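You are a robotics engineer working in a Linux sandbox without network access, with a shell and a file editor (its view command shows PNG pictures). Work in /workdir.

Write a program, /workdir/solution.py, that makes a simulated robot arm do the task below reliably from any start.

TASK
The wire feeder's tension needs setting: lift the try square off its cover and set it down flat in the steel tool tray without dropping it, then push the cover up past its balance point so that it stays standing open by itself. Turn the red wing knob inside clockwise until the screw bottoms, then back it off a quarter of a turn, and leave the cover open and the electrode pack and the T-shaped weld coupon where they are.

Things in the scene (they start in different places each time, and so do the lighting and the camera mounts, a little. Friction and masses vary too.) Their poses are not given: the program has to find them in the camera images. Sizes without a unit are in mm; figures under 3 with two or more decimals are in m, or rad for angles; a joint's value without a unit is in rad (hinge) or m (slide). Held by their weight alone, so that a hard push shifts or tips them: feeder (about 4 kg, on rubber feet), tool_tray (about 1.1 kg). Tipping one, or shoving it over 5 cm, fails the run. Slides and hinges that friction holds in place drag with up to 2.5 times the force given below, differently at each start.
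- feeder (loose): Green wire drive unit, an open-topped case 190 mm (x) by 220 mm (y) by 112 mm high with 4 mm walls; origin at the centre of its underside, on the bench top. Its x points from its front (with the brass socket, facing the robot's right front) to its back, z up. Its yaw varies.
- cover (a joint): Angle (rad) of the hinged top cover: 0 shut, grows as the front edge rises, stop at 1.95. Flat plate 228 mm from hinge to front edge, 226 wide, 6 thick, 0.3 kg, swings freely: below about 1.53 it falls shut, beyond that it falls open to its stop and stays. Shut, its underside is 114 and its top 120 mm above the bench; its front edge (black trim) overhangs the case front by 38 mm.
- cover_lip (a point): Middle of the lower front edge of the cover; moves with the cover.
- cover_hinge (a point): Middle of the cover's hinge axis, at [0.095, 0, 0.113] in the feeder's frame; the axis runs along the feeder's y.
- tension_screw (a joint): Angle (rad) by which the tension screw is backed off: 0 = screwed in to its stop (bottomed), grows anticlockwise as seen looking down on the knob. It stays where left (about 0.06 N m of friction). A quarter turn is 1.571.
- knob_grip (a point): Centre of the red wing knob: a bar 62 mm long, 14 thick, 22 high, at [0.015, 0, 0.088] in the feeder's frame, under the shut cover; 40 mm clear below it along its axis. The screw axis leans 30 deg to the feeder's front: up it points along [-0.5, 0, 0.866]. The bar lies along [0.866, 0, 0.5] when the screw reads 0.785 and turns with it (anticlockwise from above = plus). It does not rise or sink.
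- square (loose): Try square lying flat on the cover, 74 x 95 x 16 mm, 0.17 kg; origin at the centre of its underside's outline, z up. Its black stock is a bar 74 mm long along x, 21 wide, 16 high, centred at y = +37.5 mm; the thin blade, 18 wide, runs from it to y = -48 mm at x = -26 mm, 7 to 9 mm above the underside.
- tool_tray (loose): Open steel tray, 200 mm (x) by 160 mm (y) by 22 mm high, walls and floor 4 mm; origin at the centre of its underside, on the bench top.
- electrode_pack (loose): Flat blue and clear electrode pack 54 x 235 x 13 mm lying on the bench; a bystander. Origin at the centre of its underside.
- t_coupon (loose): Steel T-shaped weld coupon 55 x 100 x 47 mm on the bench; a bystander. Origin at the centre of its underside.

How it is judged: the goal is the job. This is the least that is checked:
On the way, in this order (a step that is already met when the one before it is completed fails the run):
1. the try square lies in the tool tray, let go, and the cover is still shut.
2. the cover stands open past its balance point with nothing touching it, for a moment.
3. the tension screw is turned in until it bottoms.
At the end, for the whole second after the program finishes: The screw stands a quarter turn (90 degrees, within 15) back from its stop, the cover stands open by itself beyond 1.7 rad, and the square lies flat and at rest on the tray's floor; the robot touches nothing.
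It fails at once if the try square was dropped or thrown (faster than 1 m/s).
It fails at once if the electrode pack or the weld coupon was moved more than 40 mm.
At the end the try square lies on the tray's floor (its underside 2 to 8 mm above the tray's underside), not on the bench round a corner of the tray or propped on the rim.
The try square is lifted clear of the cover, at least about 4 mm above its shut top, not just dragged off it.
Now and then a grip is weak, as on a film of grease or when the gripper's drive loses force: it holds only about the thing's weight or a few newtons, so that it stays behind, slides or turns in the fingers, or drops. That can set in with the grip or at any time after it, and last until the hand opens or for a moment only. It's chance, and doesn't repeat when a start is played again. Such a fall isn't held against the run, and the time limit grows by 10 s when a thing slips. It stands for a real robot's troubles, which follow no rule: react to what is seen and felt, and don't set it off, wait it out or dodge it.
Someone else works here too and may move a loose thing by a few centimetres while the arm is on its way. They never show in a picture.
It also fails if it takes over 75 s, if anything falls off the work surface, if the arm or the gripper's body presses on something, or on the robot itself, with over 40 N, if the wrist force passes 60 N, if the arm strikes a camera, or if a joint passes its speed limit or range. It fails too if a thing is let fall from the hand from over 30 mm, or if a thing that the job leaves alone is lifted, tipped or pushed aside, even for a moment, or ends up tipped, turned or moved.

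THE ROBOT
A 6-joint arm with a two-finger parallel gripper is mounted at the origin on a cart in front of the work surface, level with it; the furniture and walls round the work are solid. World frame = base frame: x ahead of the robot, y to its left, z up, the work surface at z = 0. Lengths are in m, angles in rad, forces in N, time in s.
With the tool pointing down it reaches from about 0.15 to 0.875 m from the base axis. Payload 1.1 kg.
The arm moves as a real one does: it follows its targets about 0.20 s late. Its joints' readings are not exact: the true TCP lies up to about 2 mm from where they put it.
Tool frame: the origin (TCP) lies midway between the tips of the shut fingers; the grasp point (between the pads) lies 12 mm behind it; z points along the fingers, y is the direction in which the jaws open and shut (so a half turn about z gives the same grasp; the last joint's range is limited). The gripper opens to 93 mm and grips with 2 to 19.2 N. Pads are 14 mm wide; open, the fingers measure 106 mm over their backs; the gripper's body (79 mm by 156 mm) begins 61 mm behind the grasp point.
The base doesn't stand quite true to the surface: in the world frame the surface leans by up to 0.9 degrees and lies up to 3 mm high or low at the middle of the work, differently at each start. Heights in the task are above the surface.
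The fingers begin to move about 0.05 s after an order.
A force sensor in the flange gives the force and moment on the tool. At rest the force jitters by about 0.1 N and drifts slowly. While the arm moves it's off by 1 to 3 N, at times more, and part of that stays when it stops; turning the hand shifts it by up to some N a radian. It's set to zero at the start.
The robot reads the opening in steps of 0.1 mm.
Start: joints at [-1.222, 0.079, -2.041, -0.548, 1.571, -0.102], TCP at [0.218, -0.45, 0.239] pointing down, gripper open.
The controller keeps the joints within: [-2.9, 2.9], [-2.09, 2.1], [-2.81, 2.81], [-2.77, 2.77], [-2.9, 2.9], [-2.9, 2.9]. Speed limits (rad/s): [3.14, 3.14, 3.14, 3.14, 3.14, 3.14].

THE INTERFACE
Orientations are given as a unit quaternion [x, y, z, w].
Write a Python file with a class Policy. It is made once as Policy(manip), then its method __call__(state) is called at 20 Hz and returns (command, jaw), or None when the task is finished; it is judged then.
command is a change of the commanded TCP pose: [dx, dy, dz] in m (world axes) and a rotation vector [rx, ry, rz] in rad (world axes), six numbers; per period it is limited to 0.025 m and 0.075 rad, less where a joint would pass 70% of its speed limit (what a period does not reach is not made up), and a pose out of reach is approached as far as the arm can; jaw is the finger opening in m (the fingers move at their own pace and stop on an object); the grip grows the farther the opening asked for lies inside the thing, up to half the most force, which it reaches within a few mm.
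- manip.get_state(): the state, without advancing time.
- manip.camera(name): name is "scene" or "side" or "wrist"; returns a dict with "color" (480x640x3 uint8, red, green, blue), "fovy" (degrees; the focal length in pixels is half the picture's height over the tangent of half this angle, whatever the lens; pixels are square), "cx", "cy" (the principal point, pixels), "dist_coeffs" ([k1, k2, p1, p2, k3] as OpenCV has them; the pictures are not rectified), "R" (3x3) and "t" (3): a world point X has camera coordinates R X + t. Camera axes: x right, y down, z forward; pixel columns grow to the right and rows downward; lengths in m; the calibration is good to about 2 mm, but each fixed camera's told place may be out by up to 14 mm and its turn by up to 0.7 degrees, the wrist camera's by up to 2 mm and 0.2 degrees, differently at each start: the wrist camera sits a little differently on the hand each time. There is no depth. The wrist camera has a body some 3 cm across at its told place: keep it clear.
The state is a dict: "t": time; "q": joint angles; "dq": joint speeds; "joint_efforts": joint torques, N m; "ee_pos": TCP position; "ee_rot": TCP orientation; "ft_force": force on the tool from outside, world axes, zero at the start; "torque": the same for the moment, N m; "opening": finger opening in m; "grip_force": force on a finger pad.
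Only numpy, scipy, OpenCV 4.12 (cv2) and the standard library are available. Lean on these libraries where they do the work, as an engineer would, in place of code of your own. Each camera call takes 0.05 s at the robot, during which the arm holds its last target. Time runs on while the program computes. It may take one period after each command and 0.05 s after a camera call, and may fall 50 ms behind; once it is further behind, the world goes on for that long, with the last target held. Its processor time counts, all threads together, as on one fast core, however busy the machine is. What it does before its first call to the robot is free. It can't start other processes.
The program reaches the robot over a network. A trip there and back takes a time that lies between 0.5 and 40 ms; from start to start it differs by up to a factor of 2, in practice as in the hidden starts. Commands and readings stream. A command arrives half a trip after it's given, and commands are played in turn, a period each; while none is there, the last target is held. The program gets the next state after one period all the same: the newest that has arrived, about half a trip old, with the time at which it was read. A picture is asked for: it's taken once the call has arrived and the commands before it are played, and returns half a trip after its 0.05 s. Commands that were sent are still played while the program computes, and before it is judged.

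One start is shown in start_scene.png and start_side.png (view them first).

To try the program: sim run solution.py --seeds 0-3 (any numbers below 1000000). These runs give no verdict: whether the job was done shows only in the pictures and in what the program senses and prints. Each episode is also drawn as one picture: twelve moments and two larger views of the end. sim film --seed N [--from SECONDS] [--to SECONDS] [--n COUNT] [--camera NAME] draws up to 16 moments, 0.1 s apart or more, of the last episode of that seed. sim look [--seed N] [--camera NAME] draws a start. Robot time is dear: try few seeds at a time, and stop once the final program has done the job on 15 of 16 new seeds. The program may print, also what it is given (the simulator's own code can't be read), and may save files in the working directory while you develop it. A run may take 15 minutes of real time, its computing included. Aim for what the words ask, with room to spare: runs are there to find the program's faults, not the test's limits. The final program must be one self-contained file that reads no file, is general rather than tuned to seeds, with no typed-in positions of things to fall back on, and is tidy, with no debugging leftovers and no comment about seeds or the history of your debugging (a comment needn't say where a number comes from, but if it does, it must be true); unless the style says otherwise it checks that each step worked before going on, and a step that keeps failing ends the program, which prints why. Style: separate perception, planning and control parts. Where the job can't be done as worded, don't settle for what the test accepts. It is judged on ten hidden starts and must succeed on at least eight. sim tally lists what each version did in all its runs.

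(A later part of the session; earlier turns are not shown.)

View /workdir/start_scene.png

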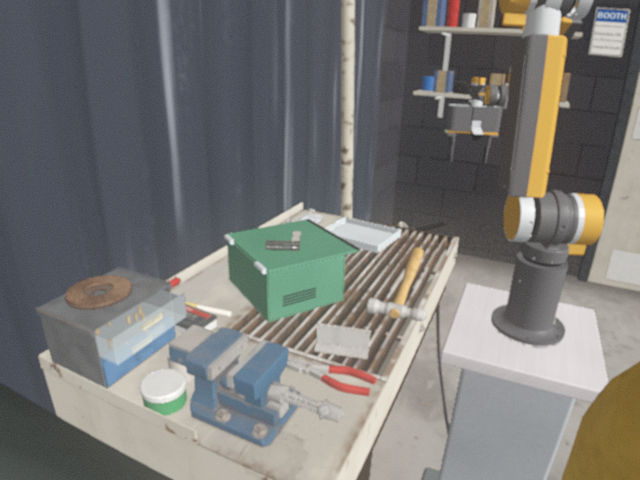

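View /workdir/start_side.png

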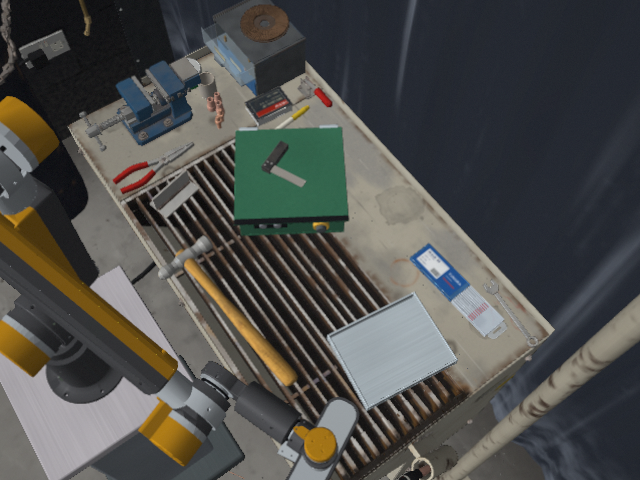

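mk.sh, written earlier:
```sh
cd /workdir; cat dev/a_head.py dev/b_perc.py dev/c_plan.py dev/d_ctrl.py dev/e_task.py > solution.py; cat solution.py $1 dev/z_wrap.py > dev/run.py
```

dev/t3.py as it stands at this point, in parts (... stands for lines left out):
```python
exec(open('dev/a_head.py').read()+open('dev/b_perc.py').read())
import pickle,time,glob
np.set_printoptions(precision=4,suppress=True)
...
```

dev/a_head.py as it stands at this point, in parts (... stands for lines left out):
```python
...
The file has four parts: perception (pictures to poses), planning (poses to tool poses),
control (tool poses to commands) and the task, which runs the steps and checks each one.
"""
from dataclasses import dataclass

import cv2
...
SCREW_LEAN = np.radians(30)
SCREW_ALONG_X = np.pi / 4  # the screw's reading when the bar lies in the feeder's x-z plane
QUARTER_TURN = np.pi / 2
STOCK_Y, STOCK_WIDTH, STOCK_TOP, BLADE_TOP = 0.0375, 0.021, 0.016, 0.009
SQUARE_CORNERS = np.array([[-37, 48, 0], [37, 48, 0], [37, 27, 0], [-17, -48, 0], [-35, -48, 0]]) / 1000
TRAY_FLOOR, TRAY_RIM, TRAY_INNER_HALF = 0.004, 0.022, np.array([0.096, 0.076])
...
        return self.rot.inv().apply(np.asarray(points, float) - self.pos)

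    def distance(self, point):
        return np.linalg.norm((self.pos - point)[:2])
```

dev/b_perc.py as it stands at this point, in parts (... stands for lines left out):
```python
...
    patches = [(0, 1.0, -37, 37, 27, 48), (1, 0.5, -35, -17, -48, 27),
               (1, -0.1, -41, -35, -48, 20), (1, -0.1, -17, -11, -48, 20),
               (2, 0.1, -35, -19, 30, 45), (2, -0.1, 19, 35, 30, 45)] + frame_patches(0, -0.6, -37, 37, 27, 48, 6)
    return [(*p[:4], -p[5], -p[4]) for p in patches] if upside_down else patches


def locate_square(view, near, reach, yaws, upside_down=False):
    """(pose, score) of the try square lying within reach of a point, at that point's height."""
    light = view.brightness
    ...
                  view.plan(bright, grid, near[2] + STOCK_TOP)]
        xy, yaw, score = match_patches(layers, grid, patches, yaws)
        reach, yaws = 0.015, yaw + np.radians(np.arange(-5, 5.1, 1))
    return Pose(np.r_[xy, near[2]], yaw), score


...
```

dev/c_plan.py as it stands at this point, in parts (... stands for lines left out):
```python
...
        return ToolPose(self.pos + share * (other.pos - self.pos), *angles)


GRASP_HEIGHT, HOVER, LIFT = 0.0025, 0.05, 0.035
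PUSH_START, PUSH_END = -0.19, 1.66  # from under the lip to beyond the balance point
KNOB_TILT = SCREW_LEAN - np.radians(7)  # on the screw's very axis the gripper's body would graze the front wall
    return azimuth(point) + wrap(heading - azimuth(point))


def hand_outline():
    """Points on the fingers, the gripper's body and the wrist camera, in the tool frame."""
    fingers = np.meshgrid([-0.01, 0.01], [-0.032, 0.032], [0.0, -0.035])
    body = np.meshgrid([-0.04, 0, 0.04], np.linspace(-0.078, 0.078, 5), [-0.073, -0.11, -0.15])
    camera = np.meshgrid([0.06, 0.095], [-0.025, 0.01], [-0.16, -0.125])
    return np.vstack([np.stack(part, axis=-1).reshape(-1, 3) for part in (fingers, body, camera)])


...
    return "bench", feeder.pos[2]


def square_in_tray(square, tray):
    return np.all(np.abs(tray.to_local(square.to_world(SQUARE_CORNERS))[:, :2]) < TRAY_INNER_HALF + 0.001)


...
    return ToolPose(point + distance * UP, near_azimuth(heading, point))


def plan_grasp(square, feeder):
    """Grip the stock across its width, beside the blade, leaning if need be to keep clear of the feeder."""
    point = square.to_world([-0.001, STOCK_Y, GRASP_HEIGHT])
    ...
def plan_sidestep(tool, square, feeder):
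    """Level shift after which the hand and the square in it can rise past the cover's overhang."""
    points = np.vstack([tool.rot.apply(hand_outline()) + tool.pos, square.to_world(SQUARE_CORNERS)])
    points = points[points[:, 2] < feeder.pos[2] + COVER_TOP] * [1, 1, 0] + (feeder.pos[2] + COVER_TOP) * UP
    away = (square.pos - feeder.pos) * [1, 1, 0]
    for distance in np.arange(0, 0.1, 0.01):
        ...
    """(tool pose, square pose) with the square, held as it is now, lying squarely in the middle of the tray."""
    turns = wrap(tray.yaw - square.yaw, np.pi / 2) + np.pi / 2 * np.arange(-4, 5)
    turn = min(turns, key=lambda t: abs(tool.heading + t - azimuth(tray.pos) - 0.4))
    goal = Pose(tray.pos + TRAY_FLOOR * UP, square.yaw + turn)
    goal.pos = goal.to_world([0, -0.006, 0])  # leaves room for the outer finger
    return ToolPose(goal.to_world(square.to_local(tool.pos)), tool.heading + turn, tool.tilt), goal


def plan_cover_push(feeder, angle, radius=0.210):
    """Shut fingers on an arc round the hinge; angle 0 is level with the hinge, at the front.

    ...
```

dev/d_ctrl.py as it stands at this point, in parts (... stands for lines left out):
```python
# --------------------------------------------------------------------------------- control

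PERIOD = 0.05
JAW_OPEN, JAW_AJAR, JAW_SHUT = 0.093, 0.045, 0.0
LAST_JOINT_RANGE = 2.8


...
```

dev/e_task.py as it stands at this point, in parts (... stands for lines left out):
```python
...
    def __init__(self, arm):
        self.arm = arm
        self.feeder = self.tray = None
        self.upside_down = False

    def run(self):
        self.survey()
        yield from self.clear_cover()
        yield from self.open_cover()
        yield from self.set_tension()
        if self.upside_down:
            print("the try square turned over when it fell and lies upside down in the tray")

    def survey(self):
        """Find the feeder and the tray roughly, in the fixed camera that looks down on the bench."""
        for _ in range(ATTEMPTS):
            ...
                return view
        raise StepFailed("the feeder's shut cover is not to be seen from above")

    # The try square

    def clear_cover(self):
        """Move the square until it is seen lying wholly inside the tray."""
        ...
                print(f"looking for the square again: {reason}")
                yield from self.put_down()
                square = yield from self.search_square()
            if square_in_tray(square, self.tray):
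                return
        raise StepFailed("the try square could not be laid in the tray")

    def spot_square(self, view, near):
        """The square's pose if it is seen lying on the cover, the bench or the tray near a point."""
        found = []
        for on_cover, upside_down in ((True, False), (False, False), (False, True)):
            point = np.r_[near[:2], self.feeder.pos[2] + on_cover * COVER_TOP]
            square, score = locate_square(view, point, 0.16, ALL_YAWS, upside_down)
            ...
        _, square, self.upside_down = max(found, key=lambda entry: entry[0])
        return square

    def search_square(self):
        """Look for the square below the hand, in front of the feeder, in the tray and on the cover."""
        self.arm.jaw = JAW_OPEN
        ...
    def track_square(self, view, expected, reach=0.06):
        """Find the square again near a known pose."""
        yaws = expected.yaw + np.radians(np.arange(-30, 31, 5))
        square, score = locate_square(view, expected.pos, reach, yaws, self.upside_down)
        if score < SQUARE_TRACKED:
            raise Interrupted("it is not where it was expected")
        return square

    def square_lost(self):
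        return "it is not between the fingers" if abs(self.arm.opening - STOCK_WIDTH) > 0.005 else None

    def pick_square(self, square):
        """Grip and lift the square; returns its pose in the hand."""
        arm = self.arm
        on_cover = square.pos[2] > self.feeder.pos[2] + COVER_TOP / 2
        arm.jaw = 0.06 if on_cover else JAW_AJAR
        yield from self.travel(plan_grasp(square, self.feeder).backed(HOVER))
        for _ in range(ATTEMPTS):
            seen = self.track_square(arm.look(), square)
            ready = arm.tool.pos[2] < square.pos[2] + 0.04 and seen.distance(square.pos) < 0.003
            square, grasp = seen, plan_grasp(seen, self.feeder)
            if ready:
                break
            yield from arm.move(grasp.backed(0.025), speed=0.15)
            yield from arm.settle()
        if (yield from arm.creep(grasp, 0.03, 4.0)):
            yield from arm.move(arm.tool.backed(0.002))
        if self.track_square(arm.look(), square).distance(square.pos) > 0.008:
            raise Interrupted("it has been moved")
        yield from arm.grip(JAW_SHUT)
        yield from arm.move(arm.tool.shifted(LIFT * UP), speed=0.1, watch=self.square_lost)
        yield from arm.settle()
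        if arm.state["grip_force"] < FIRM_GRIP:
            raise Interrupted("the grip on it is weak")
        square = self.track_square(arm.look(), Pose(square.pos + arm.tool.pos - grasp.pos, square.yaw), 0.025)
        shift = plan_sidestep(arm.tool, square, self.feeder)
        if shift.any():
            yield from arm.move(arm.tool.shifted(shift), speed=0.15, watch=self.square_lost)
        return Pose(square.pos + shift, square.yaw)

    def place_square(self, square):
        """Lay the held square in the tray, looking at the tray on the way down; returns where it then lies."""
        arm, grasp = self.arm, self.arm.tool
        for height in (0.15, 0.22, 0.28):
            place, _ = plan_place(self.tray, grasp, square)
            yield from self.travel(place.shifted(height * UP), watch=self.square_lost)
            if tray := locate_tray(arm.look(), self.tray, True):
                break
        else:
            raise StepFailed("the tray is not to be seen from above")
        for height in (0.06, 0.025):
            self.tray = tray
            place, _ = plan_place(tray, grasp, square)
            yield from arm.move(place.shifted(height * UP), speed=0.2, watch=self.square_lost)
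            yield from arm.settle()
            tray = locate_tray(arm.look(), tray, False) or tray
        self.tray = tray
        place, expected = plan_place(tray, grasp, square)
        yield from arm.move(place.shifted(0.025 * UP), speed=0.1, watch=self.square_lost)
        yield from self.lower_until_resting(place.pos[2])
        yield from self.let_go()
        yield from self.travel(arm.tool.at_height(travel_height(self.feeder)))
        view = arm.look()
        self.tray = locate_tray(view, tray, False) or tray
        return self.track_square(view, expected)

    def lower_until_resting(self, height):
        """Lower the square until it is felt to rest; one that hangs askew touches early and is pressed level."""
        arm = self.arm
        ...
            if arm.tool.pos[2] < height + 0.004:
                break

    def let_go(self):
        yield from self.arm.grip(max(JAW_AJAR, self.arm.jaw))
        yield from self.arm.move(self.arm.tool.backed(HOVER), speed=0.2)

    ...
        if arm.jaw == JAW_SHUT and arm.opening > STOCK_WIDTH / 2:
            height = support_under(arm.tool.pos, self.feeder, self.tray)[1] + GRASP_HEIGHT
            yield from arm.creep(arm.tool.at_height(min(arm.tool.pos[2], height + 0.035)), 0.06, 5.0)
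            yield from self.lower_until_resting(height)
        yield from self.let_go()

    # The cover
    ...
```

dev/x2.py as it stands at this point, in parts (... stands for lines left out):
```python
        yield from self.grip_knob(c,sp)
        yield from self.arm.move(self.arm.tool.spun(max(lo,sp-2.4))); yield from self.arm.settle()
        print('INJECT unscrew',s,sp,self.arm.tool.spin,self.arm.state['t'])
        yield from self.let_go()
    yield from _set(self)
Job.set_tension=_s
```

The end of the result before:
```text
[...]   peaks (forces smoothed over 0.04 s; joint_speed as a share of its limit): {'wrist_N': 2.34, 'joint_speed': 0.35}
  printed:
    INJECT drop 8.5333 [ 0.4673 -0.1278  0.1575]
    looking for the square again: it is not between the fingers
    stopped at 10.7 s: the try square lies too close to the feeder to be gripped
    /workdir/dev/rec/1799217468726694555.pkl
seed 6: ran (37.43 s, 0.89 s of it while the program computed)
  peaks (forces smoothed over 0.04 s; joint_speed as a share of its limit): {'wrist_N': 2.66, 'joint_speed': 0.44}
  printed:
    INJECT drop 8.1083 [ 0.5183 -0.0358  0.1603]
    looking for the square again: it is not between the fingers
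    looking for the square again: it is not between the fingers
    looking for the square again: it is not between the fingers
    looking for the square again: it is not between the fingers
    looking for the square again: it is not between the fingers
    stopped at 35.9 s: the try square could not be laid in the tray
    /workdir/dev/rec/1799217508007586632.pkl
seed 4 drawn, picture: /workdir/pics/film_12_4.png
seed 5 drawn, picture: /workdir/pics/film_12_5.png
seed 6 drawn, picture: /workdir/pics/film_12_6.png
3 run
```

```bash
cd /workdir; A=dev/rec/1799217517114761561; B=dev/rec/1799217468726694555; C=dev/rec/1799217508007586632; for f in $A $B $C; do sed -n '8,24p' $f.txt; echo; done; python3 - <<E
import pickle,cv2,numpy as np
rows=[]
for f,ii in(('$A',(6,7,9)),('$B',(5,6,6)),('$C',(6,7,9))):
    log,sh=pickle.load(open(f+'.pkl','rb'));rows.append(np.hstack([sh[i][2]['color'][...,::-1] for i in ii]))
cv2.imwrite('m.png',np.vstack(rows))
E
```

View /workdir/m.png

```text
10.32 #6 locate_square (Pose(pos=array([ 0.5368, -0.22  ,  0.1196]), yaw=(0.0349065850398866)), 0.37139477729797366)
10.32 #6 locate_square (Pose(pos=array([ 0.4946, -0.2395, -0.0004]), yaw=(0.12217304763960307)), 0.549097728729248)
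10.32 #6 locate_square (Pose(pos=array([ 0.454 , -0.2243, -0.0004]), yaw=(1.53588974175501)), 0.43324689865112304)
11.80 #7 locate_square (Pose(pos=array([ 0.4992, -0.2374, -0.0004]), yaw=(0.17453292519943298)), 0.5308044910430908)
12.45 #8 locate_square (Pose(pos=array([ 0.5002, -0.2368, -0.0004]), yaw=(0.1919862177193763)), 0.4684603214263916)
13.85 #9 locate_square (Pose(pos=array([ 0.4904, -0.2388, -0.0004]), yaw=(0.1919862177193763)), 0.44827847480773925)
15.66 #10 search_tray Pose(pos=array([ 0.4971, -0.3194,  0.    ]), yaw=(-0.08726646259971647))
15.66 #10 locate_tray Pose(pos=array([ 0.4979, -0.32  ,  0.0057]), yaw=(-0.0798537668990303))
15.66 #10 locate_square (Pose(pos=array([ 0.5412, -0.1554,  0.1196]), yaw=(3.0543261909900763)), 0.3882733345031738)
15.66 #10 locate_square (Pose(pos=array([ 0.4923, -0.2395, -0.0004]), yaw=(0.12217304763960309)), 0.4944570064544678)
15.66 #10 locate_square (Pose(pos=array([ 0.4542, -0.2225, -0.0004]), yaw=(1.53588974175501)), 0.44508652687072753)
16.92 #11 locate_square (Pose(pos=array([ 0.495 , -0.1639,  0.1196]), yaw=(1.4835298641951802)), 0.3878029823303223)
16.92 #11 locate_square (Pose(pos=array([ 0.5009, -0.2378, -0.0004]), yaw=(0.17453292519943298)), 0.6171874523162841)
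16.92 #11 locate_square (Pose(pos=array([ 0.4529, -0.2227, -0.0004]), yaw=(1.7453292519943295)), 0.4283312797546387)
18.86 #12 locate_square (Pose(pos=array([ 0.4997, -0.237 , -0.0004]), yaw=(0.19198621771937627)), 0.5204230785369873)
19.56 #13 locate_square (Pose(pos=array([ 0.4999, -0.2379, -0.0004]), yaw=(0.17453292519943298)), 0.47582473754882815)
20.91 #14 locate_square (Pose(pos=array([ 0.4899, -0.2386, -0.0004]), yaw=(0.19198621771937627)), 0.45213966369628905)

10.73 #6 search_tray Pose(pos=array([ 0.4277, -0.2794,  0.    ]), yaw=(-0.15707963267948963))
10.73 #6 locate_tray Pose(pos=array([ 0.4241, -0.2826, -0.0015]), yaw=(-0.16386291363356079))
10.73 #6 locate_square (Pose(pos=array([ 0.49  , -0.2956,  0.1189]), yaw=(4.799655442984406)), 0.3603517055511475)
10.73 #6 locate_square (Pose(pos=array([ 0.4216, -0.0882, -0.0011]), yaw=(5.899212871740834)), 0.7516716480255127)
10.73 #6 locate_square (Pose(pos=array([ 0.4216, -0.0882, -0.0011]), yaw=(2.7576202181510405)), 0.44675073623657224)

10.01 #6 locate_square (Pose(pos=array([ 0.5728, -0.071 ,  0.1228]), yaw=(2.4609142453120043)), 0.358060359954834)
10.01 #6 locate_square (Pose(pos=array([ 0.5444, -0.2362,  0.0028]), yaw=(3.07177948351002)), 0.40122108459472655)
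10.01 #6 locate_square (Pose(pos=array([ 0.5128, -0.1466,  0.0028]), yaw=(3.5430183815484892)), 0.5074738025665283)
11.11 #7 locate_square (Pose(pos=array([ 0.2936, -0.1373,  0.1228]), yaw=(0.296705972839036)), 0.31064810752868655)
11.11 #7 locate_square (Pose(pos=array([ 0.5135, -0.1448,  0.0028]), yaw=(0.4014257279586958)), 0.5019448280334473)
11.11 #7 locate_square (Pose(pos=array([ 0.5139, -0.1458,  0.0028]), yaw=(3.5430183815484892)), 0.7628263473510742)
12.88 #8 locate_square (Pose(pos=array([ 0.5139, -0.1458,  0.0028]), yaw=(3.5430183815484892)), 0.7482373237609863)
13.53 #9 locate_square (Pose(pos=array([ 0.5139, -0.1458,  0.0028]), yaw=(3.5430183815484892)), 0.7515984058380127)
14.62 #10 locate_square (Pose(pos=array([ 0.514 , -0.1456,  0.0028]), yaw=(3.5430183815484892)), 0.659630298614502)
17.43 #11 locate_square (Pose(pos=array([ 0.531 , -0.3049,  0.1228]), yaw=(3.1764992386296798)), 0.30877151489257815)
17.43 #11 locate_square (Pose(pos=array([ 0.5137, -0.1463,  0.0028]), yaw=(0.4014257279586958)), 0.48108701705932616)
17.43 #11 locate_square (Pose(pos=array([ 0.5137, -0.1464,  0.0028]), yaw=(3.5430183815484892)), 0.7518400192260742)
19.06 #12 locate_square (Pose(pos=array([ 0.5133, -0.1455,  0.0028]), yaw=(3.5430183815484892)), 0.7528310298919678)
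19.71 #13 locate_square (Pose(pos=array([ 0.5133, -0.1455,  0.0028]), yaw=(3.5430183815484892)), 0.7386438369750976)
20.82 #14 locate_square (Pose(pos=array([ 0.5133, -0.1454,  0.0028]), yaw=(3.525565089028546)), 0.6640425205230713)
23.57 #15 locate_square (Pose(pos=array([ 0.5314, -0.3046,  0.1228]), yaw=(3.1764992386296798)), 0.31272091865539553)
23.57 #15 locate_square (Pose(pos=array([ 0.5144, -0.1466,  0.0028]), yaw=(0.4014257279586958)), 0.47936720848083497)
```

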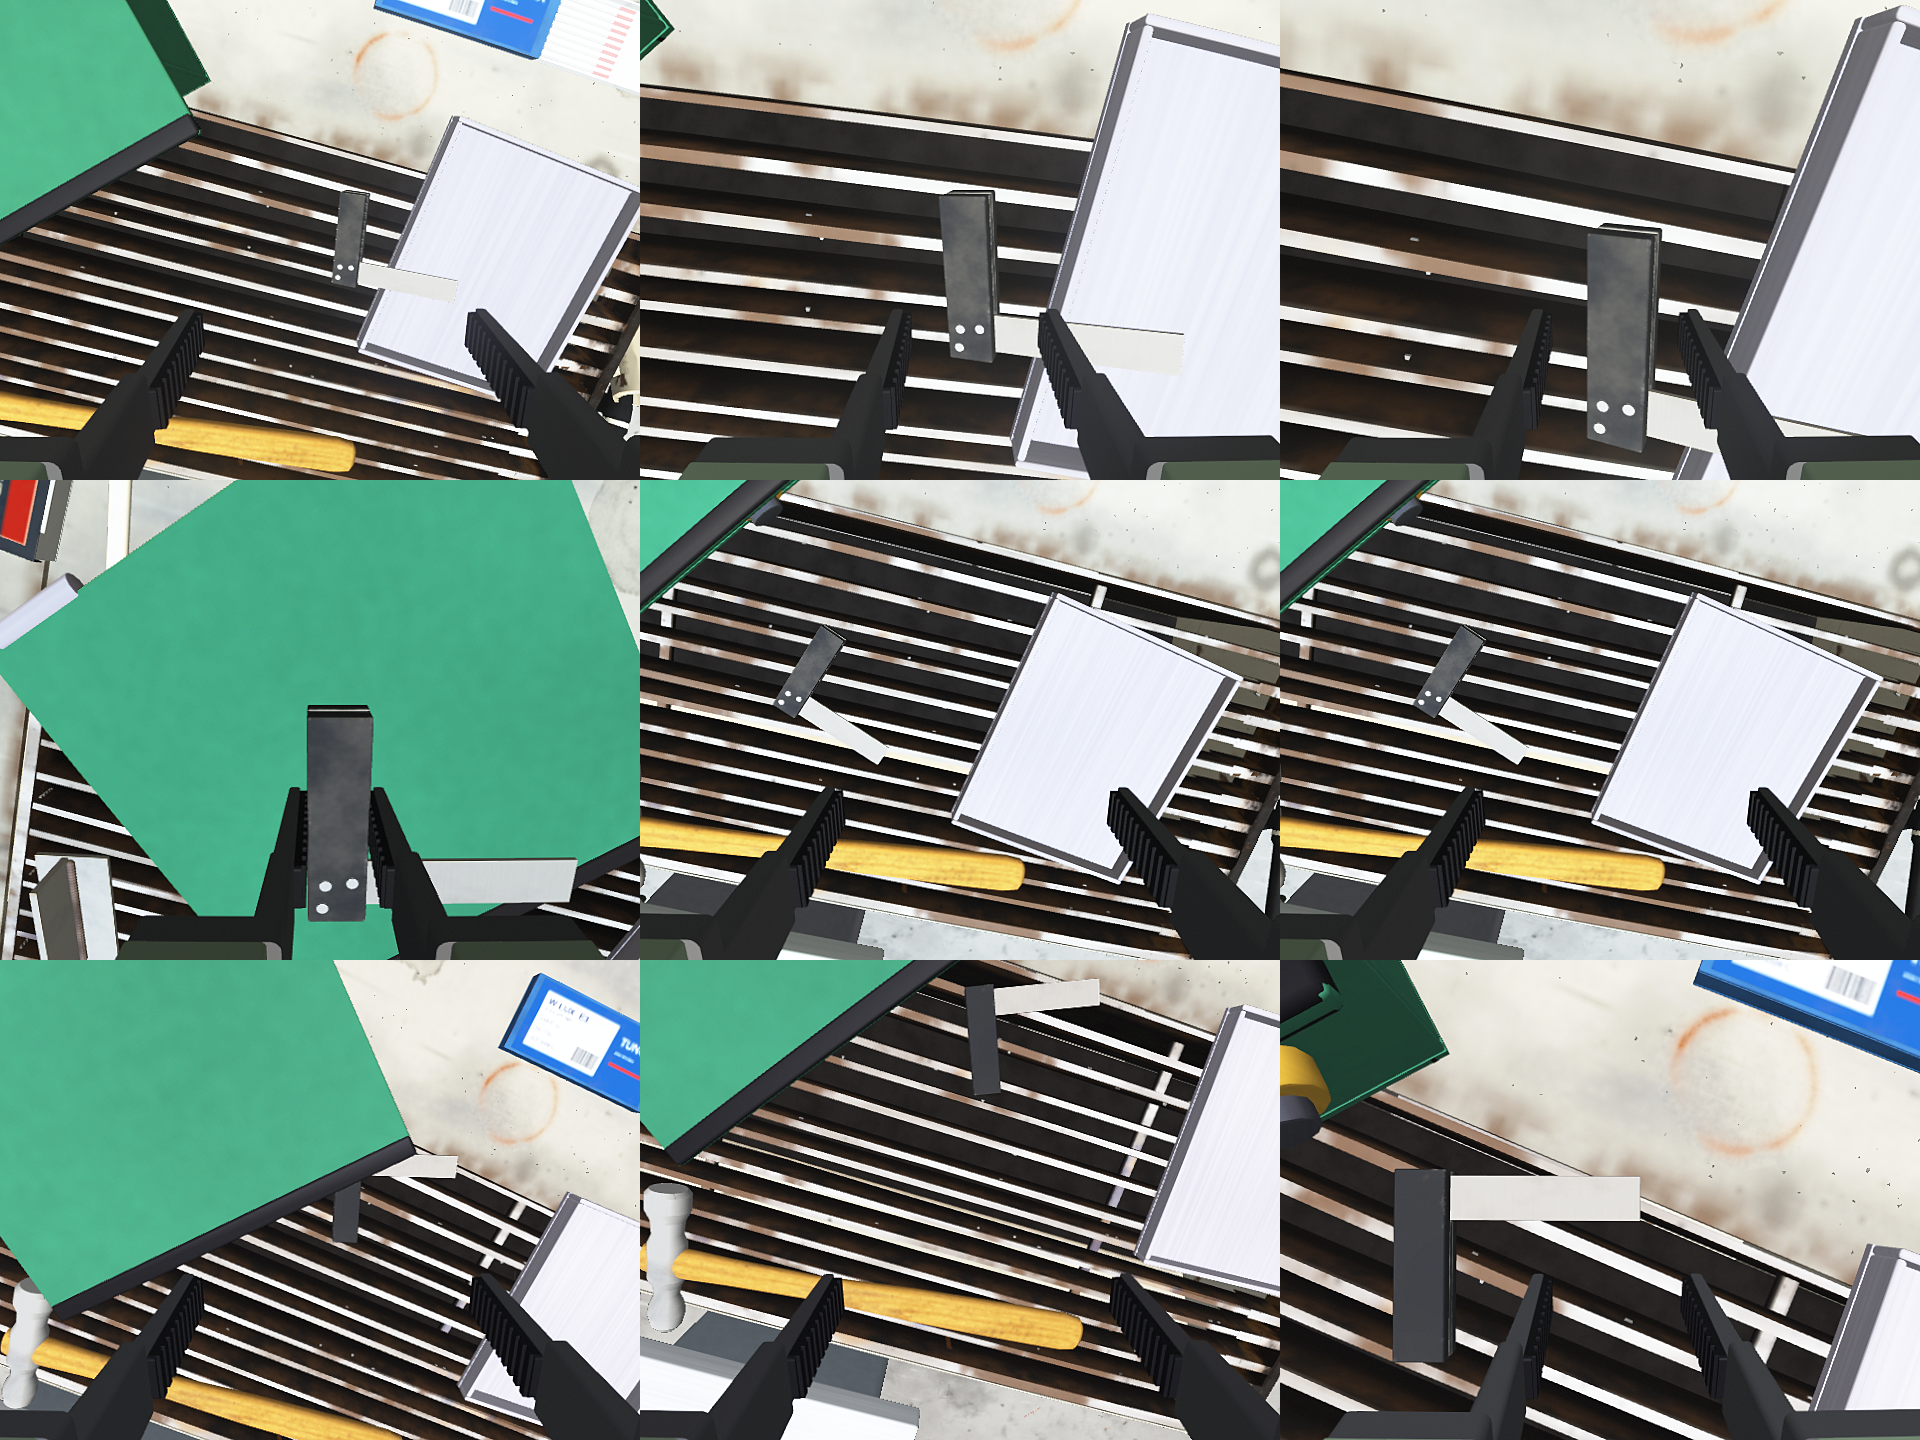

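```bash
cd /workdir; python3 - <<'E'
def edit(p,*pairs):
    s=open(p).read()
    for a,b in pairs:
        if isinstance(a,tuple):
            i=s.index(a[0]);j=s.index(a[1],i);s=s[:i]+b+s[j:]
        else:
            assert a in s,a
            s=s.replace(a,b)
    open(p,'w').write(s)
edit('dev/a_head.py',("import dataclass","import dataclass, replace"),
("STOCK_Y, STOCK_WIDTH, STOCK_TOP, BLADE_TOP = 0.0375, 0.021, 0.016, 0.009","STOCK_Y, STOCK_LENGTH, STOCK_WIDTH, STOCK_TOP, BLADE_TOP = 0.0375, 0.074, 0.021, 0.016, 0.009"),
('''        return np.linalg.norm((self.pos - point)[:2])
''','''        return np.linalg.norm((self.pos - point)[:2])

    def shifted(self, offset):
        return replace(self, pos=self.pos + offset)


@dataclass
class Square(Pose):
    """The try square; one that has fallen on its back is the mirror image in x."""
    upside_down: bool = False

    @property
    def corners(self):
        return self.to_world(SQUARE_CORNERS * [-1 if self.upside_down else 1, 1, 1])

    @property
    def stock(self):
        return self.to_world([0, STOCK_Y, 0])
'''))
edit('dev/b_perc.py',("[(*p[:4], -p[5], -p[4]) for p in patches]","[(*p[:2], -p[3], -p[2], *p[4:]) for p in patches]"),
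("return Pose(np.r_[xy, near[2]], yaw), score","return Square(np.r_[xy, near[2]], yaw, upside_down), score"),
("yaws, upside_down=False):","yaws, upside_down):"))
edit('dev/c_plan.py',
(("def hand_outline","    body = np"),'''def hand_outline(tool, opening):
    """Points on the fingers, the gripper's body and the wrist camera."""
    fingers = np.meshgrid([-0.01, 0.01], np.array([-1, 1]) * (opening / 2 + 0.009), [0.0, -0.035])
'''),
("    return np.vstack([np.stack(part, axis=-1).reshape(-1, 3) for part in (fingers, body, camera)])","    points = np.vstack([np.stack(part, axis=-1).reshape(-1, 3) for part in (fingers, body, camera)])\n    return tool.rot.apply(points) + tool.pos"),
("square.to_world(SQUARE_CORNERS))[:, :2]","square.corners)[:, :2]"),
(("def plan_grasp","    points = points[points"),'''def release_opening(width):
    return min(width + 0.024, JAW_OPEN)


def plan_grasp(square, feeder):
    """(tool pose, width between the jaws) for the stock: by its sides if there is room, else by its ends."""
    point = square.stock + GRASP_HEIGHT * UP
    grips = [(near_azimuth(square.yaw + k * np.pi / 2, point), STOCK_LENGTH if k % 2 else STOCK_WIDTH) for k in range(4)]
    grips.sort(key=lambda grip: (grip[1], abs(grip[0] - azimuth(point))))
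    for tilt in (0.0, 0.3, -0.3, 0.55, -0.55):
        for heading, width in grips:
            grasp = ToolPose(point + 0.005 * abs(tilt) * UP, heading, tilt)
            if on_cover(square, feeder):
                return grasp, width
            way = [grasp, grasp.shifted(LIFT * UP)]
            way += [grasp.backed(HOVER).shifted(z * UP) for z in np.arange(0, 0.11, 0.025)]
            hand = np.vstack([hand_outline(tool, release_opening(width)) for tool in way])
            if abs(heading - azimuth(point)) < 2.5 and feeder_clearance(hand, feeder) > 0.006:
                return grasp, width
    raise StepFailed("the try square lies too close to the feeder to be gripped")


def plan_sidestep(tool, square, feeder):
    """Level shift after which the hand and the square in it can rise past the cover's overhang."""
    points = np.vstack([hand_outline(tool, STOCK_LENGTH), square.corners])
'''),
("def square_in_tray",'''def on_cover(square, feeder):
    return square.pos[2] > feeder.pos[2] + COVER_TOP / 2


def square_in_tray'''),
("goal = Pose(tray.pos + TRAY_FLOOR * UP, square.yaw + turn)","goal = replace(square, pos=tray.pos + TRAY_FLOOR * UP, yaw=square.yaw + turn)"),
("def plan_cover_push",'''def plan_carry(start, goal, feeder):
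    """Path that stays level until the square is past the feeder and then sinks, so that a slip has less far to fall."""
    shares = np.linspace(0, 0.85, 18)
    below = [start.blend(goal, share).at_height(COVER_TOP).pos[None] for share in shares]
    level = max((s for s, point in zip(shares, below) if feeder_clearance(point, feeder) < 0.125), default=0.0)

    def path(share):
        return start.blend(goal, share).at_height(np.interp(share, [level, 1], [start.pos[2], goal.pos[2]]))

    return path


def plan_cover_push'''),
("GRASP_HEIGHT, HOVER","JAW_OPEN, JAW_AJAR, JAW_SHUT = 0.093, 0.045, 0.0\nGRASP_HEIGHT, HOVER"))
edit('dev/d_ctrl.py',("JAW_OPEN, JAW_AJAR, JAW_SHUT = 0.093, 0.045, 0.0\n",""),
(('    def move(','    def creep'),'''    def move(self, goal, speed=0.35, path=None, **guards):
        """Move to a goal, straight unless a path is given, with about the given top speed."""
        start = self.tool
        heading, tilt, spin = np.abs(goal.angles - start.angles)
        seconds = max(np.linalg.norm(goal.pos - start.pos) / speed, np.hypot(heading + spin, tilt) / TURN_SPEED)
        yield from self.follow(path or (lambda share: start.blend(goal, share)), max(1.5 * seconds, 0.25), **guards)

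'''),("PERIOD = 0.05\n","PERIOD = 0.05\nTURN_SPEED = 1.2\n"))
edit('dev/e_task.py',("0.52, 0.4 ","0.5, 0.35 "),
("        self.upside_down = False\n","        self.held_width = STOCK_WIDTH\n"),
(("        yield from self.clear_cover()","    def survey"),'''        yield from self.view_tray()
        yield from self.clear_cover()
        yield from self.open_cover()
        yield from self.set_tension()

'''),
("    # The try square\n",'''    def view_tray(self, **guards):
        """Measure the tray from above."""
        for distance in (0.19, 0.25, 0.22):
            heading = azimuth(self.tray.pos) + wrap(self.tray.yaw - azimuth(self.tray.pos), np.pi)
            yield from self.travel(plan_overview(self.tray.pos, heading, distance), **guards)
            if tray := locate_tray(self.arm.look(), self.tray, True):
                self.tray = tray
                return
        raise StepFailed("the tray is not to be seen from above")

    # The try square
'''),
('''            if square_in_tray(square, self.tray):
                return
''','''            if square_in_tray(square, self.tray):
                if square.upside_down:
                    print("the try square turned over when it fell and lies on its back in the tray")
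                return
'''),
(("        for on_cover, upside_down in","    def search_square"),'''        for height, upside_down in ((COVER_TOP, False), (0.0, False), (0.0, True)):
            point = np.r_[near[:2], self.feeder.pos[2] + height]
            square, score = locate_square(view, point, 0.16, ALL_YAWS, upside_down)
            support, square.pos[2] = support_under(square.stock, self.feeder, self.tray)
            if score > SQUARE_FOUND and (support == "cover") == (height > 0):
                if support == "cover" and score > 0.7:
                    return square
                found.append((score - 0.02 * upside_down, square))
        return max(found, key=lambda entry: entry[0])[1] if found else None

'''),
("reach, yaws, self.upside_down)","reach, yaws, expected.upside_down)"),
(("    def square_lost","    def lower_until"),'''    def square_lost(self):
        return None if -0.006 < self.arm.opening - self.held_width < 0.009 else "it is not between the fingers"

    def pick_square(self, square):
        """Grip and lift the square; returns its pose in the hand."""
        arm = self.arm
        grasp, self.held_width = plan_grasp(square, self.feeder)
        arm.jaw = 0.06 if on_cover(square, self.feeder) else release_opening(self.held_width)
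        yield from self.travel(grasp.backed(HOVER))
        for attempt in range(ATTEMPTS):
            seen = self.track_square(arm.look(), square)
            steady = attempt > 0 and seen.distance(square.pos) < 0.003
            grasp = replace(grasp, pos=grasp.pos + seen.stock - square.stock,
                            heading=grasp.heading + wrap(seen.yaw - square.yaw))
            square = seen
            if steady:
                break
            yield from arm.move(grasp.backed(0.025), speed=0.15)
            yield from arm.settle()
        if (yield from arm.creep(grasp, 0.03, 4.0)):
            yield from arm.move(arm.tool.backed(0.002))
        allowed = 0.008 if on_cover(square, self.feeder) else 0.02  # one that lies propped up seems to shift
        if self.track_square(arm.look(), square).distance(square.pos) > allowed:
            raise Interrupted("it has been moved")
        yield from arm.grip(JAW_SHUT)
        yield from arm.move(arm.tool.shifted(LIFT * UP), speed=0.1, watch=self.square_lost)
        yield from arm.settle()
        if arm.state["grip_force"] < FIRM_GRIP:
            raise Interrupted("the grip on it is weak")
        square = self.track_square(arm.look(), square.shifted(arm.tool.pos - grasp.pos), 0.025)
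        shift = plan_sidestep(arm.tool, square, self.feeder)
        if shift.any():
            yield from arm.move(arm.tool.shifted(shift), speed=0.15, watch=self.square_lost)
        return square.shifted(shift)

    def place_square(self, square):
        """Lay the held square in the tray, looking at the tray on the way down; returns where it then lies."""
        arm, grasp, safe = self.arm, self.arm.tool, travel_height(self.feeder)
        if grasp.pos[2] < safe - 0.005:
            yield from arm.move(grasp.at_height(safe), watch=self.square_lost)
        above = plan_place(self.tray, grasp, square)[0].shifted(0.06 * UP)
        yield from arm.move(above, path=plan_carry(arm.tool, above, self.feeder), watch=self.square_lost)
        for _ in range(2):
            yield from arm.settle()
            tray = locate_tray(arm.look(), self.tray, False)
            if tray is None:
                yield from self.view_tray(watch=self.square_lost)
            self.tray = tray or self.tray
            place, expected = plan_place(self.tray, grasp, square)
            yield from arm.move(place.shifted(0.025 * UP), speed=0.15, watch=self.square_lost)
        yield from self.lower_until_resting(place.pos[2])
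        yield from self.let_go(release_opening(self.held_width))
        yield from self.travel(arm.tool.at_height(safe))
        view = arm.look()
        self.tray = locate_tray(view, self.tray, False) or self.tray
        return self.track_square(view, expected)

'''),
("    def let_go(self):\n        yield from self.arm.grip(max(JAW_AJAR, self.arm.jaw))","    def let_go(self, opening):\n        yield from self.arm.grip(max(opening, self.arm.jaw))"),
("            yield from self.lower_until_resting(height)\n        yield from self.let_go()","            yield from self.lower_until_resting(height)\n        yield from self.let_go(release_opening(self.held_width))"),
("            yield from self.let_go()\n        raise","            yield from self.let_go(JAW_AJAR)\n        raise"))
E
sed -i 's/self.let_go()/self.let_go(JAW_AJAR)/' dev/x2.py
sh dev/mk.sh dev/x2.py; sim run dev/run.py --seeds 4-6
```

```text
seed 4: ran (70.71 s, 0.53 s of it while the program computed)
  peaks (forces smoothed over 0.04 s; joint_speed as a share of its limit): {'wrist_N': 11.6, 'joint_speed': 0.39}
  printed:
    INJECT drop 9.5083 [ 0.5178 -0.1894  0.1524]
    looking for the square again: it is not between the fingers
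    INJECT unscrew 1.1831522894288946 2.7438385275583466 0.34383852755834576 30.2917
    INJECT unscrew 0.3913090092175997 3.5356818077696417 1.135681807769641 41.45
    done: the screw stands 90 degrees back from its stop
    /workdir/dev/rec/1799217717577027959.pkl
seed 5: stopped at 75.00 s: out of time (75.0 s, 0.35 s of it while the program computed)
  peaks (forces smoothed over 0.04 s; joint_speed as a share of its limit): {'wrist_N': 19.39, 'joint_speed': 0.39}
  printed:
    INJECT drop 9.0083 [ 0.4846 -0.0895  0.1575]
    looking for the square again: it is not between the fingers
    INJECT unscrew 0.825575725359955 3.1014150916272865 0.7014150916272857 41.825
    INJECT unscrew 0.00742474239528712 0.7779734210021612 -1.6220265789978396 50.0833
seed 6: ran (66.23 s, 0.53 s of it while the program computed)
  peaks (forces smoothed over 0.04 s; joint_speed as a share of its limit): {'wrist_N': 6.16, 'joint_speed': 0.39}
  printed:
    INJECT drop 9.5917 [ 0.4996 -0.1665  0.1617]
    looking for the square again: it is not between the fingers
    INJECT unscrew 0.6236543584672828 3.3033364585199587 0.9033364585199579 41.6167
    INJECT unscrew 2.972197949347833 0.9547928676394082 -1.4452071323605926 50.375
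    done: the screw stands 90 degrees back from its stop
    /workdir/dev/rec/1799217713358585305.pkl
seed 4 drawn, picture: /workdir/pics/film_15_4.png
seed 5 drawn, picture: /workdir/pics/film_15_5.png
seed 6 drawn, picture: /workdir/pics/film_15_6.png
3 run
```

View /workdir/pics/film_15_5.png

```bash
cd /workdir; sim film --seed 5 --from 8.5 --to 27 --n 16 --camera side; grep -E "knob" dev/rec/1799217717577027959.txt | cut -c1-110; grep -E "square|tray" dev/rec/1799217713358585305.txt|cut -c1-170;  python3 - <<'E'
import pickle,numpy as np
log,sh=pickle.load(open('dev/rec/1799217717577027959.pkl','rb'))
F=np.array([s['ft_force'] for s in log]);t=np.array([s['t'] for s in log]);d=np.linalg.norm(F[10:]-F[:-10],axis=1)
print(np.round(t[10:][d>7],1),d.max()); q=np.array([s['q'] for s in log]);print(q.min(0),q.max(0))
E
```

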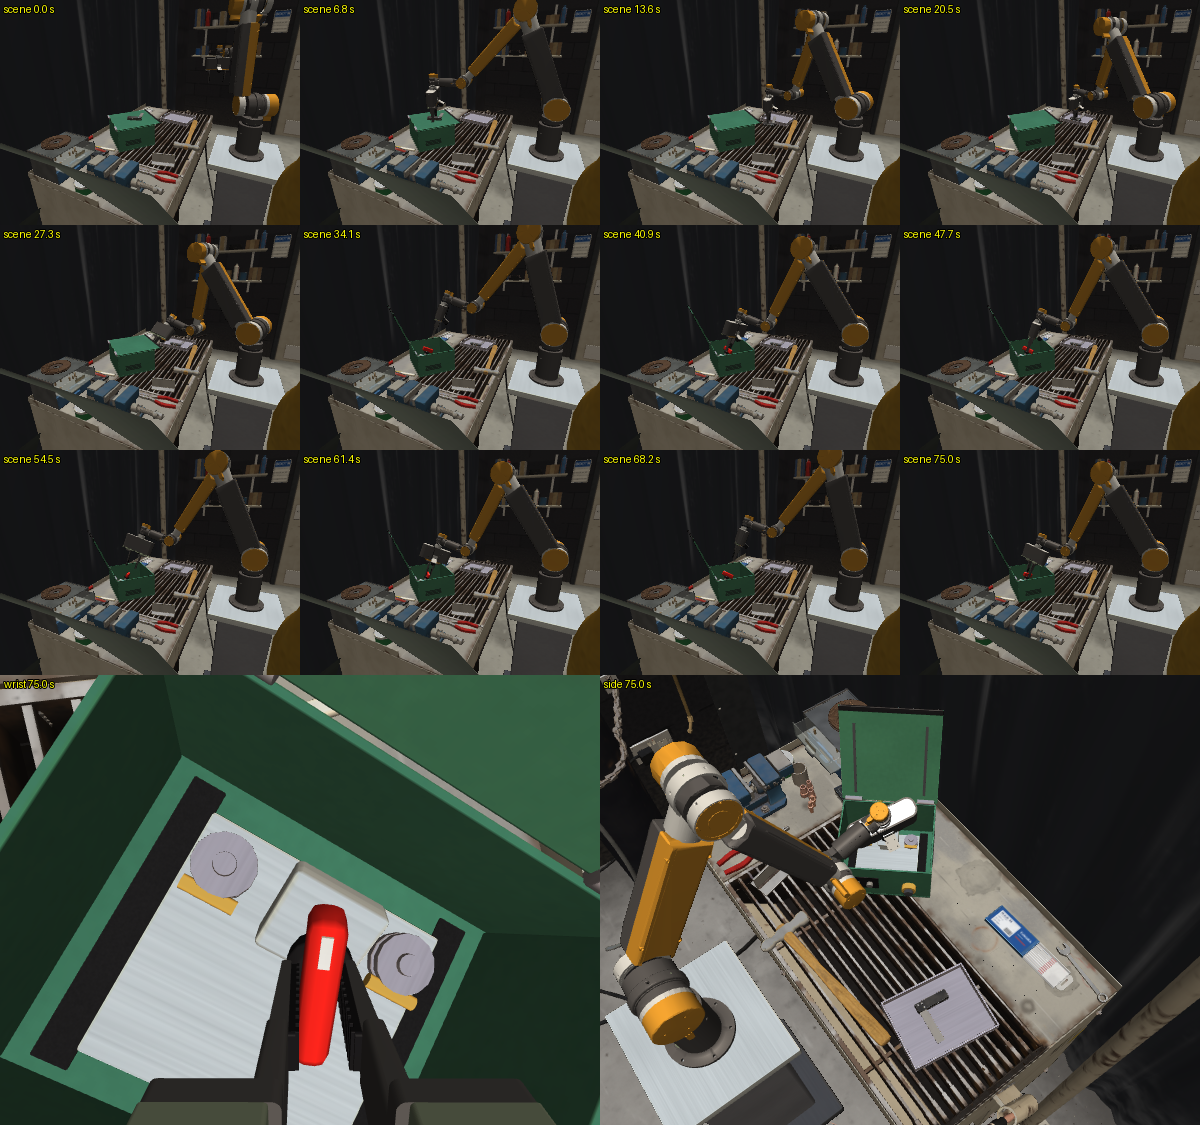

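```text
picture: /workdir/pics/part_0_5.png
21.34 #10 locate_knob (array([0.5889, 0.0861, 0.0877]), (1.1823029729343841))
21.34 #10 locate_knob (array([0.5889, 0.0861, 0.0877]), (1.1824047960188673))
21.79 #11 locate_knob (array([0.589 , 0.0862, 0.0877]), (1.183048073977276))
21.79 #11 locate_knob (array([0.589 , 0.0862, 0.0877]), (1.1831522894288946))
25.59 #12 locate_knob (array([0.591 , 0.0864, 0.0877]), (1.1790347303939346))
26.69 #13 locate_knob (array([0.591 , 0.0865, 0.0877]), (1.1776964762103788))
31.99 #14 locate_knob (array([0.589 , 0.0861, 0.0877]), (0.39095681679882155))
31.99 #14 locate_knob (array([0.589 , 0.0861, 0.0877]), (0.3913090092175997))
36.74 #15 locate_knob (array([0.591 , 0.0855, 0.0877]), (0.39071950026253044))
37.84 #16 locate_knob (array([0.5912, 0.0856, 0.0877]), (0.3900262377153584))
43.95 #17 locate_knob (array([0.5891, 0.0858, 0.0877]), (1.9425802539735941))
43.95 #17 locate_knob (array([0.5891, 0.0857, 0.0877]), (1.8554614106458094))
45.80 #18 locate_knob (array([0.5891, 0.0848, 0.0877]), (1.8639999844444826))
46.90 #19 locate_knob (array([0.5894, 0.0844, 0.0877]), (1.865612848638614))
59.85 #20 locate_knob (array([0.589 , 0.0857, 0.0877]), (0.4152096628707712))
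59.85 #20 locate_knob (array([0.589 , 0.0857, 0.0877]), (0.4164987166264006))
60.85 #21 locate_knob (array([0.5891, 0.0859, 0.0877]), (0.4175742427873918))
61.95 #22 locate_knob (array([0.5889, 0.0856, 0.0877]), (0.4188486552225729))
63.76 #23 locate_knob (array([0.589 , 0.0863, 0.0877]), (3.1340664161018936))
66.36 #24 locate_knob (array([0.5891, 0.0847, 0.0877]), (1.5210037881830345))
67.01 #25 locate_knob (array([0.5891, 0.0847, 0.0877]), (1.574969512849538))
69.31 #26 locate_knob (array([0.5888, 0.0858, 0.0877]), (1.5721038012859363))
69.31 #26 locate_knob (array([0.5888, 0.0858, 0.0877]), (1.571268818155721))
0.00 #0 search_tray Pose(pos=array([ 0.491, -0.351,  0.   ]), yaw=(0.0))
1.80 #1 search_tray Pose(pos=array([ 0.4779, -0.3592,  0.    ]), yaw=(0.05235987755982989))
1.80 #1 locate_tray Pose(pos=array([ 0.4798, -0.3596,  0.0068]), yaw=(0.04890960786497391))
3.95 #2 locate_square (Square(pos=array([0.5537, 0.0607, 0.1228]), yaw=(0.6806784082777885), upside_down=False), 0.8181632041931153)
5.29 #3 locate_square (Square(pos=array([0.5545, 0.0613, 0.1228]), yaw=(0.6806784082777885), upside_down=False), 0.7011354923248291)
5.99 #4 locate_square (Square(pos=array([0.5545, 0.0613, 0.1228]), yaw=(0.6806784082777885), upside_down=False), 0.6669981479644775)
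7.09 #5 locate_square (Square(pos=array([0.5545, 0.0613, 0.1228]), yaw=(0.6806784082777885), upside_down=False), 0.6489045143127441)
8.29 #6 locate_square (Square(pos=array([0.5545, 0.0613, 0.1578]), yaw=(0.6806784082777885), upside_down=False), 0.5922492027282715)
11.49 #7 search_tray Pose(pos=array([ 0.4781, -0.3551,  0.0068]), yaw=(0.04890960786497391))
11.49 #7 locate_tray Pose(pos=array([ 0.48  , -0.3577,  0.0081]), yaw=(0.049634928301502595))
11.49 #7 locate_square (Square(pos=array([ 0.5309, -0.2611,  0.1228]), yaw=(0.5061454830783555), upside_down=False), 0.2877474308013916)
11.49 #7 locate_square (Square(pos=array([ 0.4949, -0.2642,  0.0028]), yaw=(0.4188790204786391), upside_down=False), 0.6402917385101319)
11.49 #7 locate_square (Square(pos=array([ 0.4949, -0.2642,  0.0028]), yaw=(0.4188790204786391), upside_down=True), 0.46114306449890136)
13.05 #8 locate_square (Square(pos=array([ 0.4957, -0.2637,  0.0028]), yaw=(0.43633231299858244), upside_down=False), 0.5787694454193115)
13.75 #9 locate_square (Square(pos=array([ 0.4957, -0.2637,  0.0028]), yaw=(0.43633231299858244), upside_down=False), 0.5563698768615722)
14.85 #10 locate_square (Square(pos=array([ 0.4945, -0.2639,  0.0028]), yaw=(0.4188790204786391), upside_down=False), 0.5342896461486817)
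16.00 #11 locate_square (Square(pos=array([ 0.4952, -0.2628,  0.0378]), yaw=(0.43633231299858244), upside_down=False), 0.47422356605529786)
17.55 #12 search_tray Pose(pos=array([ 0.4784, -0.3563,  0.0081]), yaw=(0.049634928301502595))
17.55 #12 locate_tray Pose(pos=array([ 0.4801, -0.3595,  0.0081]), yaw=(0.045420574361901174))
18.30 #13 search_tray Pose(pos=array([ 0.4784, -0.3551,  0.0081]), yaw=(0.045420574361901174))
18.30 #13 locate_tray Pose(pos=array([ 0.48  , -0.3576,  0.0081]), yaw=(0.050411470841406035))
22.36 #14 search_tray Pose(pos=array([ 0.4786, -0.3592,  0.0081]), yaw=(0.050411470841406035))
22.36 #14 locate_tray Pose(pos=array([ 0.4801, -0.3592,  0.0081]), yaw=(0.046615837205381136))
22.36 #14 locate_square (Square(pos=array([ 0.4835, -0.3685,  0.0121]), yaw=(0.03295817832146272), upside_down=False), 0.6801127910614013)
[40.3 40.4 40.8 40.8 41.  41.  41.  52.9 53.  53.  53.  53.1 53.2 53.2
 54.4 54.4 54.5 54.6 54.6 54.6 54.7 54.8 54.8 54.8 64.5 64.5 64.6 64.7
 64.7 64.8] 10.741424453745807
[-1.22230933  0.03589002 -2.4677476  -1.62537558  1.57042801 -1.92661504] [ 0.06950723  0.63948159 -1.75439701 -0.32845878  2.35611268  2.80304568]
```

View /workdir/pics/part_0_5.png

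```bash
cd /workdir; python3 - <<'E'
import pickle,cv2,numpy as np
log,sh=pickle.load(open('dev/rec/1799217717577027959.pkl','rb'))
cv2.imwrite('m.png',np.hstack([sh[i][2]['color'][...,::-1] for i in (6,14,17)]))
E
grep -E "case" dev/rec/1799217717577027959.txt
```

View /workdir/m.png

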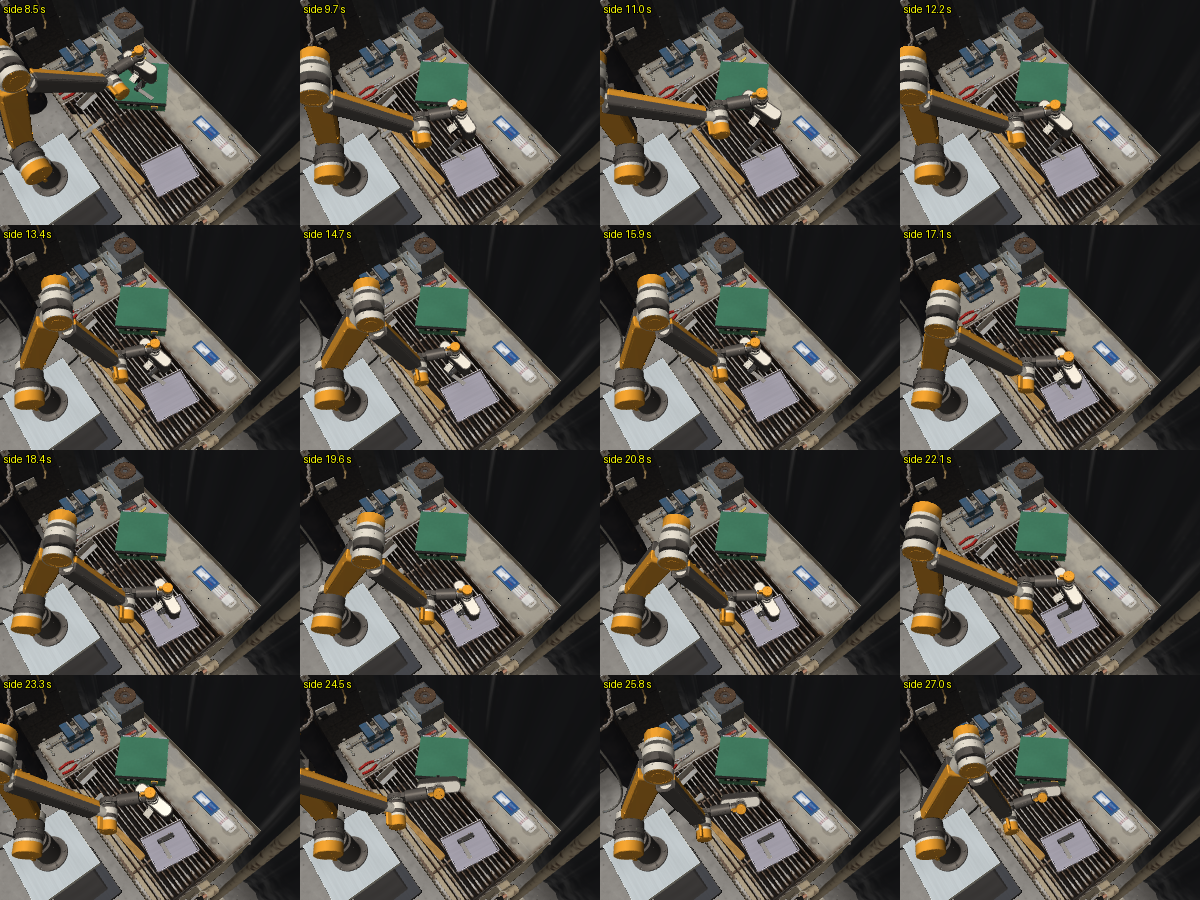

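```text
21.34 #10 locate_open_case Pose(pos=array([ 0.5778,  0.0761, -0.0003]), yaw=(0.7412903133768123))
21.79 #11 locate_open_case Pose(pos=array([ 0.5776,  0.076 , -0.0003]), yaw=(0.741177135142511))
31.99 #14 locate_open_case Pose(pos=array([ 0.5775,  0.076 , -0.0003]), yaw=(0.7407979505517902))
43.95 #17 locate_open_case Pose(pos=array([ 0.5789,  0.0745, -0.0003]), yaw=(0.8290603645318113))
59.85 #20 locate_open_case Pose(pos=array([ 0.5786,  0.0747, -0.0003]), yaw=(0.8276642575939102))
69.31 #26 locate_open_case Pose(pos=array([ 0.5785,  0.0747, -0.0003]), yaw=(0.828552317951898))
```

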